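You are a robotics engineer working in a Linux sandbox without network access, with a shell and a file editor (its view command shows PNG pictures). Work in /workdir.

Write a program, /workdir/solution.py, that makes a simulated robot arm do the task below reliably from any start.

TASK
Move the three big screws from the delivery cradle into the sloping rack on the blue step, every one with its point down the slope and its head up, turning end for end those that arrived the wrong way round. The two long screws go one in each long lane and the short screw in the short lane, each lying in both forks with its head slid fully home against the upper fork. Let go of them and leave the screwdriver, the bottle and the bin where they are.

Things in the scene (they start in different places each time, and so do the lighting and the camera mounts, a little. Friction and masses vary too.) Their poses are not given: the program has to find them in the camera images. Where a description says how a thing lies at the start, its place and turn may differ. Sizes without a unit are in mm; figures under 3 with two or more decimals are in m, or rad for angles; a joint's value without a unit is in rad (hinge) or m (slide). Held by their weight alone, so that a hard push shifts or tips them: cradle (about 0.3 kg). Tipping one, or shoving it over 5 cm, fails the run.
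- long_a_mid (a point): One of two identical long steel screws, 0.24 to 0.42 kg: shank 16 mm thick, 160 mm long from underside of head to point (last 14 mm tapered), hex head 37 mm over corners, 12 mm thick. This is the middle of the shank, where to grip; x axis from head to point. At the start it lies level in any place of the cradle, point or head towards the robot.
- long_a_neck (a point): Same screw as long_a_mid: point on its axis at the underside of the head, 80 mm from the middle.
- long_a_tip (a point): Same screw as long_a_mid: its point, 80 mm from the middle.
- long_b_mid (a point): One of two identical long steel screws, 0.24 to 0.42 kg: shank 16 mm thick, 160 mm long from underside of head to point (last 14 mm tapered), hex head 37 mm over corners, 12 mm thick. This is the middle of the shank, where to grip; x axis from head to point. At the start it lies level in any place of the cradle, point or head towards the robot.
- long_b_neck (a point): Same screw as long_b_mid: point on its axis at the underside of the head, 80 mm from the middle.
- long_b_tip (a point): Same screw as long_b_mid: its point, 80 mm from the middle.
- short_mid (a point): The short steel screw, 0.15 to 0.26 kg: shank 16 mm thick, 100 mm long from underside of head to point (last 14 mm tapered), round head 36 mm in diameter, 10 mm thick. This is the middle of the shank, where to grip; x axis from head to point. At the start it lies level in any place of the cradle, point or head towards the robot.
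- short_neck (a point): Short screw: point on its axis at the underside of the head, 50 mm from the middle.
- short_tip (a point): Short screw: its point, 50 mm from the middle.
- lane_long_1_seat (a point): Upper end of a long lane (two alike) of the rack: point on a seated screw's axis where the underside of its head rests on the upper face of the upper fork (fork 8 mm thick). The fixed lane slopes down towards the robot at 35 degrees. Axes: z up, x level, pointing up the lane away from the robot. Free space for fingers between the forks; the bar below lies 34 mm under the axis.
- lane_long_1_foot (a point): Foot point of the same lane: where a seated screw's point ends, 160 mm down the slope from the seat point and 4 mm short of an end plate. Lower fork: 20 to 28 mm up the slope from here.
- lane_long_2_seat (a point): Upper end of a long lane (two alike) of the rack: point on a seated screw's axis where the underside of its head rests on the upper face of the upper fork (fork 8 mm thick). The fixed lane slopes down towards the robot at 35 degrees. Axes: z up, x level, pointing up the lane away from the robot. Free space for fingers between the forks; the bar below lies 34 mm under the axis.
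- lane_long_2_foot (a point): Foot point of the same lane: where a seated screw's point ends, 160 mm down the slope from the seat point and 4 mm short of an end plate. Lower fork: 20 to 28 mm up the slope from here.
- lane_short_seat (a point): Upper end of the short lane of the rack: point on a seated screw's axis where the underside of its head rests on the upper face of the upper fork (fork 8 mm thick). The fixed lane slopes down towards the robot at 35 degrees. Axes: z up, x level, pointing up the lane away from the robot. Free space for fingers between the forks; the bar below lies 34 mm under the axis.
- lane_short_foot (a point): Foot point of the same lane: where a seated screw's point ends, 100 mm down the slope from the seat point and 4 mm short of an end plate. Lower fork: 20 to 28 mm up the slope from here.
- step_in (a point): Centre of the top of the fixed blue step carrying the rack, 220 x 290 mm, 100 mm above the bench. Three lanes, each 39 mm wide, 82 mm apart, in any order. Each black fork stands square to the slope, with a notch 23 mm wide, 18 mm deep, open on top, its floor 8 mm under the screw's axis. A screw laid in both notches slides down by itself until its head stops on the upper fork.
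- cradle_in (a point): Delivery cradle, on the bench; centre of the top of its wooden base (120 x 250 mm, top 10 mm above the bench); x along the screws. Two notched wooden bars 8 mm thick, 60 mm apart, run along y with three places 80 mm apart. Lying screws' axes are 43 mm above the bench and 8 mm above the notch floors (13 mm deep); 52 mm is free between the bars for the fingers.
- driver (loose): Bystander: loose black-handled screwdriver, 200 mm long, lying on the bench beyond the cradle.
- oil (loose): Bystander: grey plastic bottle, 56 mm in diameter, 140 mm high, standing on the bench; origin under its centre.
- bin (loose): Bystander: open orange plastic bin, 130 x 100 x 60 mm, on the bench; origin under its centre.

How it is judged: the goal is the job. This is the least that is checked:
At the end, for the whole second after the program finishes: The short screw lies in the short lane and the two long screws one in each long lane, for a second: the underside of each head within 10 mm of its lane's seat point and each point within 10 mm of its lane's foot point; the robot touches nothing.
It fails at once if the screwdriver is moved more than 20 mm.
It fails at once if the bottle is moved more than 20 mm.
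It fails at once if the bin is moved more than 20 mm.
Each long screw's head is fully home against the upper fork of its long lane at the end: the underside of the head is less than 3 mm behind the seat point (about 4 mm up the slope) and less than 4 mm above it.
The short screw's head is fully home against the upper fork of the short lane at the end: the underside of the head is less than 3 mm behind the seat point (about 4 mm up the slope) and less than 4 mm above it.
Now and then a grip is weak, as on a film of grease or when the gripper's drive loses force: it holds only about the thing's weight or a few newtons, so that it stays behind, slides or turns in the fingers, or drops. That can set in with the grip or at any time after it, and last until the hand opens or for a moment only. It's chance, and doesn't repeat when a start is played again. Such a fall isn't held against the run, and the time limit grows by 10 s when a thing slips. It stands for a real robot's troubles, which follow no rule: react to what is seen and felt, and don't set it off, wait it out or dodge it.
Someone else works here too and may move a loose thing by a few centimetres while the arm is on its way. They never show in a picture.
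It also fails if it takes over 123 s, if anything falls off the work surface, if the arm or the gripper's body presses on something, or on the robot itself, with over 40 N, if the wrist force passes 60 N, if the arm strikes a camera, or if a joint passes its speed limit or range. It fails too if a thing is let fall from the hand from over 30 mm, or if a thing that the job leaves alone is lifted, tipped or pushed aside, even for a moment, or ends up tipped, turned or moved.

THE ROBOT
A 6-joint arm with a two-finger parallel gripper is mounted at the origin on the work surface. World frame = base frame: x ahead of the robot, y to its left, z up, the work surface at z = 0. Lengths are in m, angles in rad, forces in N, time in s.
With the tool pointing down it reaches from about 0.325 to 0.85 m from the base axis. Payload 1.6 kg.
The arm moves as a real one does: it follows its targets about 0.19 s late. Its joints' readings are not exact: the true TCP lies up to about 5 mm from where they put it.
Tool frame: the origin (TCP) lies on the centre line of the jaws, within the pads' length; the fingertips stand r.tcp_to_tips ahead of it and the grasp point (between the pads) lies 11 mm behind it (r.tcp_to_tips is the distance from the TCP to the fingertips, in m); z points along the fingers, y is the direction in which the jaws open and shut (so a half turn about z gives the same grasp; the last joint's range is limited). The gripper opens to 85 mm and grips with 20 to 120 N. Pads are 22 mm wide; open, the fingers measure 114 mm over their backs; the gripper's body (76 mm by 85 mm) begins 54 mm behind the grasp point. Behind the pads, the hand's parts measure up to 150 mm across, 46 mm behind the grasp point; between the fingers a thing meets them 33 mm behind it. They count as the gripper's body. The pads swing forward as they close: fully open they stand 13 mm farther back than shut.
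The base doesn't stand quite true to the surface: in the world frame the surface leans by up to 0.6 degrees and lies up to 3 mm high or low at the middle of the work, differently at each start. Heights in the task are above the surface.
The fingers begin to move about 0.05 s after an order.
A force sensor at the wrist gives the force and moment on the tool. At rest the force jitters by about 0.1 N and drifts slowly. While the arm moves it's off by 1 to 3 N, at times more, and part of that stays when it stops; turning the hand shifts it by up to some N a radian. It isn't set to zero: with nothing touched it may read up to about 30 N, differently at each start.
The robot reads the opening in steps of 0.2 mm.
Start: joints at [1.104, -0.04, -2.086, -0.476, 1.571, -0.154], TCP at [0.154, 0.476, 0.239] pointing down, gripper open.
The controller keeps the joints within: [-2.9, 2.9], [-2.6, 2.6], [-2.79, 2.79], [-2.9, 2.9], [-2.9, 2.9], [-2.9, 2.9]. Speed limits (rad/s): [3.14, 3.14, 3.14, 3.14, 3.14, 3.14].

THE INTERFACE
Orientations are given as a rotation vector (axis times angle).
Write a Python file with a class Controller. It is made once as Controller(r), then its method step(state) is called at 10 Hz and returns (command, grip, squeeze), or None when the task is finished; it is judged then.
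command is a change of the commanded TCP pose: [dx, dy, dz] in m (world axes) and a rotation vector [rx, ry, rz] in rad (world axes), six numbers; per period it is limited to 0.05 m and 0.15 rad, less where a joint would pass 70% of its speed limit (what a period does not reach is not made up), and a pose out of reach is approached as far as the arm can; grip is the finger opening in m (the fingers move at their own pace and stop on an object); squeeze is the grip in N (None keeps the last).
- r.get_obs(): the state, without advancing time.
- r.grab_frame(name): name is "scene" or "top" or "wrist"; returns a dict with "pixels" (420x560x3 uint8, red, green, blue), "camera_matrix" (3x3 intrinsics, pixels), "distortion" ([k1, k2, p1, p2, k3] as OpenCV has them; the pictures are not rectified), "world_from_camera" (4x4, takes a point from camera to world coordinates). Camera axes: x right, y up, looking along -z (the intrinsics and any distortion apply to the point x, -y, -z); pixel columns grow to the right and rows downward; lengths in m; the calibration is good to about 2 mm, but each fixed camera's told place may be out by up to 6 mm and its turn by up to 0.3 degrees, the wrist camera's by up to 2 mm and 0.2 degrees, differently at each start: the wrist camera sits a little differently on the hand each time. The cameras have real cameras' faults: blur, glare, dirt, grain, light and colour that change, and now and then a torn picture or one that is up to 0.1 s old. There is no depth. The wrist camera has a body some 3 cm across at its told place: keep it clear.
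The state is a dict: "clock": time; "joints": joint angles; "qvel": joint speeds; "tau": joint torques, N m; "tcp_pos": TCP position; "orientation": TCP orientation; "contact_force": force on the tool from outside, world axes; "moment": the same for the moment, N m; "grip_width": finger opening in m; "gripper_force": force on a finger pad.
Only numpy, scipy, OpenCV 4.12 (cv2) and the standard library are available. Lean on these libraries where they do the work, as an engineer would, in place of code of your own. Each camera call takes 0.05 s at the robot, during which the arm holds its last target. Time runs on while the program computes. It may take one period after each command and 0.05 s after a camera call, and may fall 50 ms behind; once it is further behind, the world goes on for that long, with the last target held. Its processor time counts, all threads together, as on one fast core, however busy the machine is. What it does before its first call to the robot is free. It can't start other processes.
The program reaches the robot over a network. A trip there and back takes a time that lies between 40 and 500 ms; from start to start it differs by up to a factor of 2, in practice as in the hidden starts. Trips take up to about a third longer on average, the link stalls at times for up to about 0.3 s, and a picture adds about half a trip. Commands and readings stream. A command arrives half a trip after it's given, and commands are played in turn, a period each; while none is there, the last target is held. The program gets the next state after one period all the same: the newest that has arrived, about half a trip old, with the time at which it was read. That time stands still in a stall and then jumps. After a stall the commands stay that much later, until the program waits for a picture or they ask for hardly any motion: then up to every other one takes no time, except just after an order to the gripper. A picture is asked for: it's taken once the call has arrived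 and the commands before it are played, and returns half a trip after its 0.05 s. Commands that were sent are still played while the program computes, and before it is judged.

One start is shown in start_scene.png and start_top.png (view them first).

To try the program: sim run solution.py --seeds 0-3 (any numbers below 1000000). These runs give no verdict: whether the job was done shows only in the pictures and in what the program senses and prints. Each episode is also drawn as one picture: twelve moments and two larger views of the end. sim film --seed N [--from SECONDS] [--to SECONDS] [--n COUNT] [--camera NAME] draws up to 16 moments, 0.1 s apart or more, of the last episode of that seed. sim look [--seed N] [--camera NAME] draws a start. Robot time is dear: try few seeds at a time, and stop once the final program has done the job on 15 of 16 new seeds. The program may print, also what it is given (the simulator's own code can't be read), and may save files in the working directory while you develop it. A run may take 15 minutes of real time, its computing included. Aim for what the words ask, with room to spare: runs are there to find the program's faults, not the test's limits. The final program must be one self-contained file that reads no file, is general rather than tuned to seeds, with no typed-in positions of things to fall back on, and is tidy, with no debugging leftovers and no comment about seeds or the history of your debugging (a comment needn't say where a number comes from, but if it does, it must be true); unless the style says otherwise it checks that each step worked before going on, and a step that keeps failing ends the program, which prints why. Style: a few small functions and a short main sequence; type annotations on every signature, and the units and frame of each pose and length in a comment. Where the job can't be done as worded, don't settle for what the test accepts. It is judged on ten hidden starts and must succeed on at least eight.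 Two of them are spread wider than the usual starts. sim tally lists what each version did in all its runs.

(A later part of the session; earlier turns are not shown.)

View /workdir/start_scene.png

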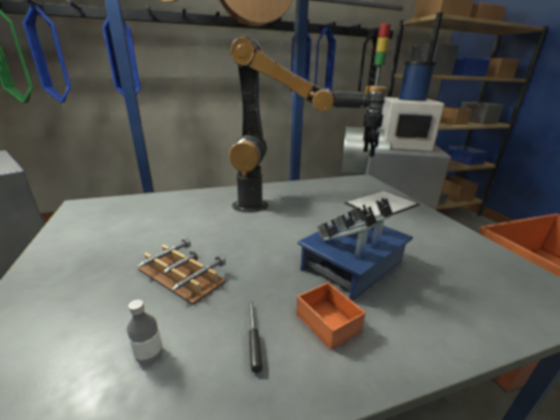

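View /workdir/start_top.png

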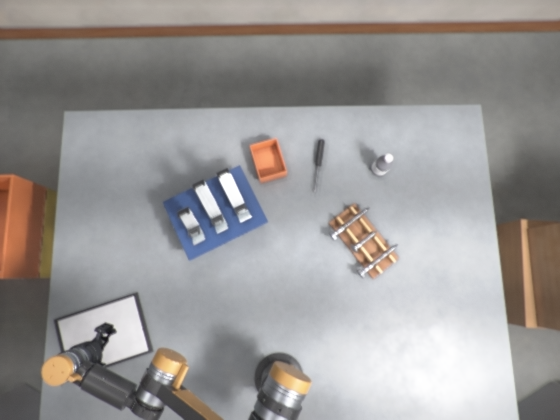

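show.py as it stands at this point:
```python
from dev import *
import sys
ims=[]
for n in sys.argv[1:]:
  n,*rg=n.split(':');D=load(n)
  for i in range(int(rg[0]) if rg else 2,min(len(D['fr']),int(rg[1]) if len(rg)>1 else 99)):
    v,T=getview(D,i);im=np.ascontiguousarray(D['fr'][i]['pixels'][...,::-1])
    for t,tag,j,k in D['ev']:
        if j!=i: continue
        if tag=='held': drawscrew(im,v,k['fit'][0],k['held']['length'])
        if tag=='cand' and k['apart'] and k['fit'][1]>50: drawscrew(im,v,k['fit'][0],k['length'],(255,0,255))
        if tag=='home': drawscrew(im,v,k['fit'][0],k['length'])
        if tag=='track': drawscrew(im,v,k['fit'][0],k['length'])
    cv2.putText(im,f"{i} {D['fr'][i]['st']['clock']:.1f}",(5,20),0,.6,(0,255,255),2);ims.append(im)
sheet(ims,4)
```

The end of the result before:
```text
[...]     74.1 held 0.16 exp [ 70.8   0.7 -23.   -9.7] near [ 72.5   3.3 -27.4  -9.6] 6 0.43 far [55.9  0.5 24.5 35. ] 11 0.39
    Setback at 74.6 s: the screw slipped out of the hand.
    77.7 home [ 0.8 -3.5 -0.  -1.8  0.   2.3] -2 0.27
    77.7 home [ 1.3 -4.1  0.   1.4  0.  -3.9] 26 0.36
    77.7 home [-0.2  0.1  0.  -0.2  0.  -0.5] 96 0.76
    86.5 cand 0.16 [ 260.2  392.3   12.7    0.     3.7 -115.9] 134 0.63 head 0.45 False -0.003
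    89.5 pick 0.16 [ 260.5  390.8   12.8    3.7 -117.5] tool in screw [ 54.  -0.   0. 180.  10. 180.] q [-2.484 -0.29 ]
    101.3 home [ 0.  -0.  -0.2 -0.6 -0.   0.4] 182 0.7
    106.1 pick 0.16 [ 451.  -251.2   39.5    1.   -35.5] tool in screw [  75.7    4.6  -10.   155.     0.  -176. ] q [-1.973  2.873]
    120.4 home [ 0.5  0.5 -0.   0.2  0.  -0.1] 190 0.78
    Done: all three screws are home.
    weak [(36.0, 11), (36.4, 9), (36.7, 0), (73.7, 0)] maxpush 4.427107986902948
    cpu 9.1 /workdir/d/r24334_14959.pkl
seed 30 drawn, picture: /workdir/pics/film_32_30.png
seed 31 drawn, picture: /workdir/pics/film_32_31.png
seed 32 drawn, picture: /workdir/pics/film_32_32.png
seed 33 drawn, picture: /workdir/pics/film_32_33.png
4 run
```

```bash
cd /workdir && export OMP_NUM_THREADS=1 OPENBLAS_NUM_THREADS=1 && cat st.py; python3 st.py 24344 35.5 40.2; python3 st.py 24334 33.5 37; python3 st.py 24328 39.5 43; python3 show.py 24331:7:15
```

View /workdir/m.png

```text
from dev import *
import sys
D=load(sys.argv[1]);a,b=map(float,sys.argv[2:4])
for st,T,o,sq,h,p in D['st']:
    if a<=st['clock']<=b: print(round(st['clock'],1),xyz(T)[:3],(st['tcp_pos']*1e3).round(1),o,sq,h,round(st['grip_width'],4),round(st['gripper_force'],1),st['contact_force'].round(1),st['moment'].round(2),round(p,1))
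35.6 [ 332.5 -454.9   43.3] [ 325.1 -455.3   84.9] 0.034 40 False 0.034 0.0 [ 0.8 -4.2  5.6] [-0.14  0.12  0.07] 0.5
35.7 [ 333.1 -455.    37.7] [ 327.3 -455.1   74.7] 0.034 40 False 0.034 0.0 [ 1.1 -4.1  5.5] [-0.15  0.12  0.07] 0.4
35.8 [ 333.7 -455.    32. ] [ 328.9 -454.9   65.5] 0.034 40 False 0.034 0.0 [ 1.2 -3.9  5.2] [-0.14  0.12  0.06] 0.4
35.9 [ 334.4 -455.    26.3] [ 330.1 -454.5   57.7] 0.034 40 False 0.034 0.0 [ 0.5 -3.8  4.7] [-0.13  0.11  0.06] 1.0
36.0 [ 335.  -455.1   20.6] [ 330.7 -454.3   53.9] 0.034 40 False 0.034 0.0 [ 0.6 -4.5  5.3] [-0.14  0.12  0.05] 0.7
36.1 [ 335.6 -455.1   14.9] [ 331.2 -454.1   50.4] 0.034 40 False 0.034 0.0 [ 0.7 -4.4  5.3] [-0.14  0.12  0.06] 0.6
36.2 [ 336.  -455.1   11.1] [ 331.6 -454.1   47.4] 0.034 40 False 0.034 0.0 [ 0.9 -4.3  5.5] [-0.14  0.12  0.07] 0.4
36.3 [ 336.2 -455.1    9.3] [ 332.1 -454.5   44.5] 0.034 40 False 0.034 0.0 [ 0.7 -4.4  5.6] [-0.14  0.12  0.07] 0.7
36.4 [ 336.2 -455.1    9.3] [ 332.7 -454.7   40.3] 0.034 40 False 0.034 0.0 [ 1.1 -4.2  5.6] [-0.13  0.12  0.06] 0.4
36.5 [ 336.2 -455.1    9.3] [ 333.6 -454.8   32.3] 0.034 40 False 0.034 0.0 [ 0.9 -4.9  5.4] [-0.14  0.12  0.06] 0.7
36.6 [ 336.2 -455.1    9.3] [ 334.2 -454.9   26.7] 0.034 40 False 0.034 0.0 [ 0.8 -4.   5.4] [-0.14  0.11  0.06] 0.6
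36.7 [ 336.2 -455.1    9.3] [ 334.9 -455.    21.1] 0.034 40 False 0.034 0.0 [ 0.9 -4.3  5.3] [-0.14  0.12  0.06] 0.4
36.8 [ 336.2 -455.1    9.3] [ 335.  -455.    20.2] 0.034 40 False 0.034 0.0 [ 1.1 -4.   5.3] [-0.15  0.13  0.07] 0.3
36.8 [ 336.2 -455.1    9.3] [ 335.3 -455.    16.8] 0.034 40 False 0.034 0.0 [ 1.3 -4.   5.3] [-0.14  0.12  0.06] 0.3
37.0 [ 336.2 -455.1    9.3] [ 336.  -454.9   10.4] 0.0 40 False 0.034 0.0 [ 0.9 -4.3  5.3] [-0.13  0.12  0.06] 0.3
37.1 [ 336.2 -455.1    9.3] [ 336.1 -455.     9.8] 0.0 40 False 0.034 0.0 [ 1.2 -4.4  5.3] [-0.13  0.11  0.06] 0.1
37.2 [ 336.2 -455.1    9.3] [ 336.2 -455.     9.4] 0.0 40 False 0.034 0.0 [ 1.2 -4.5  5.2] [-0.13  0.11  0.06] 0.2
37.2 [ 336.2 -455.1    9.3] [ 336.2 -455.1    9.3] 0.0 40 False 0.034 0.0 [ 1.1 -4.3  4.9] [-0.14  0.12  0.06] 0.4
37.4 [ 336.2 -455.1    9.3] [ 336.2 -455.1    9.2] 0.0 40 False 0.0316 0.0 [ 1.2 -4.3  5.4] [-0.14  0.13  0.06] 0.2
37.5 [ 336.2 -455.1    9.3] [ 336.2 -455.     9.2] 0.0 40 False 0.0181 0.0 [ 1.2 -4.3  5.2] [-0.14  0.12  0.07] 0.1
37.6 [ 336.2 -455.1   12.6] [ 336.2 -455.2    9.3] 0.0 40 True 0.0149 23.7 [ 1.2 -4.4  5.5] [-0.15  0.14  0.02] 0.3
37.7 [ 336.3 -455.2   19.3] [ 336.2 -455.2    9.3] 0.0 40 True 0.0149 23.7 [ 1.2 -4.2  5.4] [-0.13  0.14  0.02] 0.1
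37.8 [ 336.3 -455.2   29.3] [ 336.2 -455.2    9.3] 0.0 40 True 0.0149 23.7 [ 1.1 -4.4  5.3] [-0.14  0.13  0.03] 0.2
37.9 [ 336.3 -455.2   39.3] [ 336.2 -455.2    9.3] 0.0 40 True 0.0149 23.7 [ 1.1 -4.5  5.6] [-0.14  0.14  0.02] 0.5
38.0 [ 336.3 -455.2   49.2] [ 336.2 -455.3    9.3] 0.0 40 True 0.0149 23.7 [ 1.3 -4.2  5.2] [-0.13  0.13  0.03] 0.1
38.1 [ 336.2 -455.1   55.9] [ 336.2 -455.2    9.3] 0.0 40 True 0.0149 23.7 [ 1.1 -4.4  5.5] [-0.14  0.13  0.03] 0.3
38.2 [ 336.2 -455.1   59.3] [ 336.2 -455.2    9.3] 0.0 40 True 0.0149 23.7 [ 1.8 -5.   4.6] [-0.22  0.02  0.03] 1.1
38.3 [ 336.2 -455.1   59.3] [ 336.1 -455.    13.5] 0.0 40 True 0.0149 23.5 [ 1.1 -4.   0.5] [-0.15  0.19  0.07] 4.7
38.4 [ 336.2 -455.1   59.3] [ 336.2 -455.2   20.5] 0.0 40 True 0.0149 23.5 [ 1.3 -4.2  0.9] [-0.13  0.19  0.06] 4.4
38.4 [ 336.2 -455.1   59.3] [ 336.2 -455.2   20.5] 0.0 40 True 0.0149 23.5 [ 1.3 -4.2  0.9] [-0.13  0.19  0.06] 4.4
38.5 [ 336.2 -455.1   59.3] [ 336.3 -455.4   29.8] 0.0 40 True 0.0149 23.5 [ 1.3 -4.6  1.2] [-0.14  0.19  0.06] 4.1
38.7 [ 336.2 -455.1   59.3] [ 336.4 -455.5   46.5] 0.0 40 True 0.0149 23.5 [ 1.1 -4.6  2.1] [-0.13  0.18  0.06] 3.2
38.8 [ 336.2 -455.1   59.3] [ 336.3 -455.3   54.9] 0.0 40 True 0.0149 23.5 [ 0.9 -4.4  1.9] [-0.13  0.18  0.06] 3.4
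38.9 [ 336.1 -454.9   57.6] [ 336.2 -455.1   57.5] 0.0 40 True 0.0149 23.5 [ 1.1 -4.3  1.4] [-0.12  0.18  0.06] 0.0
39.8 [ 336.2 -455.    58.3] [ 336.2 -455.1   59.6] 0.0 40 True 0.0 0.0 [ 0.9 -4.2  5.4] [-0.12  0.11  0.07] 0.4
39.9 [ 336.2 -455.    58.3] [ 336.2 -455.1   59.6] 0.034 40 False 0.0 0.0 [ 1.  -4.4  5.1] [-0.12  0.12  0.07] 0.1
40.0 [ 336.2 -455.    58.3] [ 336.2 -455.1   59.6] 0.034 40 False 0.0 0.0 [ 1.  -4.3  5.1] [-0.13  0.13  0.06] 0.2
40.1 [ 336.2 -455.    58.3] [ 336.2 -455.1   59.6] 0.034 40 False 0.0 0.0 [ 1.2 -4.2  4.9] [-0.13  0.11  0.06] 0.2
40.2 [ 336.2 -455.    58.3] [ 336.2 -455.1   59.6] 0.034 40 False 0.0 0.0 [ 1.1 -4.4  5.2] [-0.12  0.12  0.06] 0.2
33.6 [480.7 -81.1  59.8] [480.7 -80.  106.1] 0.034 40 False 0.0586 0.0 [ 0.3 -0.2  4.7] [ 0.06 -0.02 -0.01] 0.3
33.6 [480.6 -81.2  53.1] [480.6 -80.  102.4] 0.034 40 False 0.0461 0.0 [ 0.2 -0.1  5.1] [ 0.06 -0.   -0.  ] 0.2
33.8 [480.6 -81.3  49.8] [480.8 -80.1  95.4] 0.034 40 False 0.034 0.0 [0.2 0.1 5.4] [ 0.07 -0.   -0.  ] 0.6
33.9 [480.6 -81.4  47.9] [480.8 -80.   87.4] 0.034 40 False 0.034 0.0 [-0.1  0.2  5.2] [ 0.05 -0.01 -0.  ] 0.4
33.9 [480.7 -81.6  44.1] [480.8 -80.1  78.7] 0.034 40 False 0.034 0.0 [-0.4  0.1  4.4] [ 0.06 -0.01  0.  ] 0.7
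34.0 [480.9 -82.   38.4] [480.7 -80.2  69.8] 0.034 40 False 0.034 0.0 [-0.4 -0.6  4.5] [ 0.07 -0.02  0.  ] 0.8
34.1 [481.  -82.3  32.7] [480.5 -80.4  61. ] 0.034 40 False 0.034 0.0 [ 0.4 -0.1  4.6] [ 0.07 -0.    0.  ] 0.4
34.2 [481.2 -82.6  27. ] [480.4 -80.5  57.4] 0.034 40 False 0.034 0.0 [ 0.1 -0.   4.8] [ 0.06 -0.01 -0.  ] 0.1
34.4 [481.3 -83.   21.3] [480.5 -81.   50.2] 0.034 40 False 0.034 0.0 [0.1 0.1 5. ] [0.06 0.   0.  ] 0.2
34.5 [481.5 -83.3  15.6] [480.7 -81.5  46. ] 0.034 40 False 0.034 0.0 [-0.  -0.   5.2] [ 0.06  0.   -0.  ] 0.4
34.5 [481.5 -83.5  11.8] [480.7 -81.7  42.9] 0.034 40 False 0.034 0.0 [ 0.3 -0.1  4.5] [ 0.06 -0.02  0.  ] 0.4
34.6 [481.6 -83.6   9.9] [480.5 -82.   37.1] 0.034 40 False 0.034 0.0 [0.3 0.1 4.7] [ 0.06 -0.01 -0.  ] 0.4
34.8 [481.6 -83.6   9.9] [480.2 -82.2  31.2] 0.034 40 False 0.034 0.0 [0.1 0.1 5.5] [ 0.06 -0.01  0.  ] 0.7
34.8 [481.6 -83.6   9.9] [480.  -82.3  27.3] 0.034 40 False 0.034 0.0 [ 0.1 -0.   4.9] [ 0.07 -0.   -0.01] 0.0
35.0 [481.6 -83.6   9.9] [480.7 -83.   19.2] 0.034 40 False 0.034 0.0 [ 0.2 -0.2  5.2] [ 0.06 -0.01  0.  ] 0.4
35.0 [481.6 -83.6   9.9] [480.9 -83.2  16. ] 0.034 40 False 0.034 0.0 [-0.1 -0.2  5.2] [ 0.05 -0.02 -0.01] 0.4
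35.1 [481.6 -83.6   9.9] [481.  -83.3  14.1] 0.034 40 False 0.034 0.0 [-0.1 -0.   4.3] [ 0.06 -0.01 -0.01] 0.6
35.3 [481.6 -83.6   9.9] [481.3 -83.6  10.5] 0.0 40 False 0.034 0.0 [-0.1  0.   4.7] [ 0.05 -0.01 -0.  ] 0.3
35.4 [481.6 -83.6   9.9] [481.4 -83.6  10. ] 0.0 40 False 0.034 0.0 [ 0.3 -0.1  5.1] [ 0.06 -0.01 -0.01] 0.3
35.5 [481.6 -83.6   9.9] [481.4 -83.6   9.8] 0.0 40 False 0.034 0.0 [ 0.2 -0.1  5. ] [ 0.06 -0.01 -0.  ] 0.1
35.6 [481.6 -83.6   9.9] [481.4 -83.7   9.8] 0.0 40 False 0.034 0.0 [ 0.  -0.3  4.8] [ 0.05 -0.02 -0.  ] 0.2
35.7 [481.6 -83.6   9.9] [481.4 -83.7   9.7] 0.0 40 False 0.0282 0.0 [ 0.3 -0.3  5. ] [ 0.06 -0.   -0.01] 0.3
35.8 [481.6 -83.6  13.2] [481.5 -83.9   9.8] 0.0 40 True 0.0149 25.0 [ 0.3 -0.3  5.8] [0.05 0.01 0.  ] 1.0
35.9 [481.7 -83.7  19.9] [481.5 -83.9   9.8] 0.0 40 True 0.0149 25.1 [-0.3 -0.2  5.7] [ 0.04  0.05 -0.  ] 0.9
36.0 [481.7 -83.7  29.9] [481.5 -83.9   9.8] 0.0 40 True 0.0149 24.9 [-0.1 -0.2  5.4] [ 0.05  0.01 -0.01] 0.5
36.0 [481.7 -83.7  39.9] [481.5 -83.9   9.8] 0.0 40 True 0.0155 10.7 [ 0.1 -0.2  4.9] [ 0.02 -0.03  0.01] 0.2
36.2 [481.7 -83.7  49.9] [481.5 -83.9   9.8] 0.0 40 True 0.0155 10.0 [ 0.3 -0.3  4.8] [ 0.03 -0.03 -0.  ] 0.3
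36.3 [481.6 -83.6  56.5] [481.3 -83.6  10.8] 0.0 40 True 0.0155 9.7 [0.2 0.2 3.2] [0.07 0.03 0.01] 1.7
36.4 [481.6 -83.6  59.9] [481.9 -83.8  15.9] 0.0 40 True 0.0155 8.6 [-0.1  0.3  3.3] [0.06 0.02 0.01] 1.6
36.4 [481.6 -83.6  59.9] [482.1 -83.9  21. ] 0.0 40 True 0.0155 2.9 [0.3 0.2 4.9] [ 0.03  0.01 -0.  ] 0.3
36.6 [481.6 -83.6  58.5] [482.5 -83.9  33.4] 0.0 40 True 0.0002 0.0 [0.1 0.3 4.8] [ 0.12 -0.02  0.  ] 0.3
36.7 [481.8 -83.7  55.8] [482.6 -83.9  42.2] 0.0 40 True 0.0 0.0 [ 0.1 -0.1  5. ] [ 0.06 -0.01  0.  ] 0.1
36.7 [481.8 -83.7  55.8] [482.4 -83.8  49.1] 0.034 40 False 0.0 0.0 [-0.3 -0.1  5.1] [ 0.05 -0.01  0.01] 0.5
36.8 [481.8 -83.7  55.8] [482.  -83.7  55. ] 0.034 40 False 0.0 0.0 [ 0.7 -0.2  4.9] [ 0.06 -0.01  0.  ] 0.6
37.0 [481.8 -83.7  55.8] [481.7 -83.6  58.2] 0.034 40 False 0.0 0.0 [ 0.4 -0.3  4.9] [ 0.06 -0.01 -0.  ] 0.4
39.6 [ 471.  -330.2   44.7] [ 452.4 -333.    88.2] 0.034 40 False 0.0357 0.0 [-5.4 -2.5  0.7] [-0.02  0.08 -0.05] 0.2
39.7 [ 472.3 -329.9   41.4] [ 456.4 -332.5   79.7] 0.034 40 False 0.034 0.0 [-6.3 -2.5  0.4] [-0.03  0.09 -0.05] 0.7
39.8 [ 472.4 -329.9   39.5] [ 460.1 -331.9   71.4] 0.034 40 False 0.034 0.0 [-6.1 -2.2  0.6] [-0.03  0.09 -0.04] 0.5
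39.9 [ 472.7 -329.8   35.7] [ 463.7 -331.3   62.5] 0.034 40 False 0.034 0.0 [-5.9 -2.8  0. ] [-0.04  0.08 -0.05] 0.7
40.0 [ 473.  -329.8   30. ] [ 467.5 -330.5   52.9] 0.034 40 False 0.034 0.0 [-5.9 -2.4 -0. ] [-0.02  0.09 -0.05] 0.7
40.1 [ 473.4 -329.7   24.3] [ 469.7 -330.1   47.4] 0.034 40 False 0.034 0.0 [-5.6 -2.6  0.6] [-0.04  0.08 -0.04] 0.1
40.2 [ 473.7 -329.6   18.6] [ 471.5 -329.9   42.9] 0.034 40 False 0.034 0.0 [-5.9 -2.8  0.7] [-0.03  0.09 -0.05] 0.4
40.3 [ 474.1 -329.5   12.9] [ 472.3 -330.    39.7] 0.034 40 False 0.034 0.0 [-5.7 -3.   0.6] [-0.03  0.08 -0.04] 0.5
40.4 [ 474.5 -329.4    7.2] [ 472.7 -329.9   36.1] 0.034 40 False 0.034 0.0 [-5.6 -2.7  0.9] [-0.03  0.09 -0.04] 0.4
40.5 [ 474.7 -329.3    3.4] [ 473.  -329.8   31.4] 0.034 40 False 0.034 0.0 [-5.7 -2.7  0.4] [-0.02  0.09 -0.04] 0.2
40.6 [ 474.8 -329.2    1.5] [ 473.4 -329.7   25.5] 0.034 40 False 0.034 0.0 [-5.5 -2.7  0.3] [-0.02  0.09 -0.04] 0.3
40.7 [ 474.8 -329.2    1.5] [ 473.7 -329.6   19.3] 0.034 40 False 0.034 0.0 [-6.  -2.8  0.4] [-0.03  0.09 -0.04] 0.5
40.8 [ 474.8 -329.2    1.5] [ 474.  -329.5   14.6] 0.034 40 False 0.034 0.0 [-5.8 -2.9  0.4] [-0.03  0.09 -0.04] 0.5
40.9 [ 474.8 -329.2    1.5] [ 474.3 -329.3    9.3] 0.034 40 False 0.034 0.0 [-5.7 -3.   0.1] [-0.03  0.09 -0.06] 0.6
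41.0 [ 474.8 -329.2    1.5] [ 474.5 -329.2    5.5] 0.034 40 False 0.034 0.0 [-5.6 -2.6  0.3] [-0.03  0.09 -0.05] 0.3
41.1 [ 474.6 -329.3    4.8] [ 474.9 -329.5    3.9] 0.034 40 False 0.034 13.4 [-23.   10.1  27.3] [2.9  3.37 0.3 ] 34.3
41.2 [ 474.4 -329.4    8.1] [ 475.  -329.6    3.8] 0.034 40 False 0.034 17.7 [-30.9  15.4  35.6] [4.05 4.82 0.47] 46.8
41.3 [ 474.2 -329.4   11.4] [ 475.  -329.6    3.8] 0.034 40 False 0.034 19.2 [-33.5  17.3  38.6] [4.45 5.31 0.53] 51.1
41.3 [ 475.  -330.    13.4] [ 475.1 -329.6    3.8] 0.085 40 False 0.034 19.5 [-34.1  17.6  39.2] [4.55 5.43 0.55] 52.0
41.3 [ 475.  -330.    13.4] [ 475.1 -329.6    3.8] 0.085 40 False 0.034 19.5 [-34.1  17.6  39.2] [4.55 5.43 0.55] 52.0
41.6 [ 475.  -330.    13.4] [ 474.9 -329.5    4.2] 0.085 40 False 0.034 3.6 [-11.    1.9   8. ] [0.96 1.13 0.07] 10.2
41.7 [ 475.  -330.    13.4] [ 474.8 -329.4    6. ] 0.085 40 False 0.034 0.0 [-5.8 -2.3  0.6] [-0.02  0.08 -0.05] 0.3
41.8 [ 476.5 -328.7   15.7] [ 474.9 -329.5    7.6] 0.085 40 False 0.034 0.0 [-5.7 -2.6  0.2] [-0.02  0.09 -0.05] 0.4
41.9 [ 479.5 -326.1   20.5] [ 475.  -329.5    8.6] 0.085 40 False 0.0353 0.0 [-5.6 -2.7  0.5] [-0.03  0.08 -0.05] 0.2
42.0 [ 483.8 -322.1   27.6] [ 475.1 -329.5   11.6] 0.085 40 False 0.0546 0.0 [-5.7 -2.7  0.7] [-0.03  0.09 -0.05] 0.3
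42.1 [ 489.4 -316.4   37.2] [ 475.1 -329.5   12.7] 0.085 40 False 0.069 0.0 [-5.5 -2.5  0.5] [-0.03  0.09 -0.04] 0.2
42.2 [ 496.1 -309.    49.4] [ 474.9 -329.6   13.2] 0.085 40 False 0.0847 0.0 [-5.7 -2.7  0.5] [-0.03  0.09 -0.04] 0.2
42.3 [ 502.2 -301.1   61.7] [ 474.9 -329.6   13.3] 0.085 40 False 0.0851 0.0 [-5.9 -2.7  0.4] [-0.03  0.09 -0.04] 0.4
42.4 [ 508.  -292.9   74.1] [ 474.9 -329.3   14.6] 0.085 40 False 0.0851 0.0 [-6.2 -2.8  0.2] [-0.03  0.1  -0.05] 0.7
42.5 [ 513.2 -284.3   86.6] [ 476.7 -328.    18.4] 0.085 40 False 0.0851 0.0 [-5.3 -2.8  0.2] [-0.04  0.09 -0.04] 0.5
42.6 [ 517.9 -275.3   99.3] [ 480.  -325.    23.7] 0.085 40 False 0.0851 0.0 [-5.5 -3.2  0.2] [-0.04  0.09 -0.04] 0.8
42.7 [ 522.1 -266.   112. ] [ 484.4 -320.7   31. ] 0.085 40 False 0.0851 0.0 [-5.9 -2.7 -0.3] [-0.04  0.09 -0.03] 0.9
42.8 [ 525.7 -256.3  124.7] [ 489.2 -315.9   39.4] 0.085 40 False 0.0851 0.0 [-5.7 -3.  -0.1] [-0.03  0.08 -0.02] 0.8
42.9 [ 528.8 -246.4  137.5] [ 497.5 -306.4   54.7] 0.085 40 False 0.0851 0.0 [-5.  -3.5  0.3] [-0.04  0.08  0.  ] 1.2
43.0 [ 531.2 -236.1  150.3] [ 503.1 -298.8   65.9] 0.085 40 False 0.0851 0.0 [-5.5 -3.   1.6] [-0.03  0.08  0.01] 1.1
```

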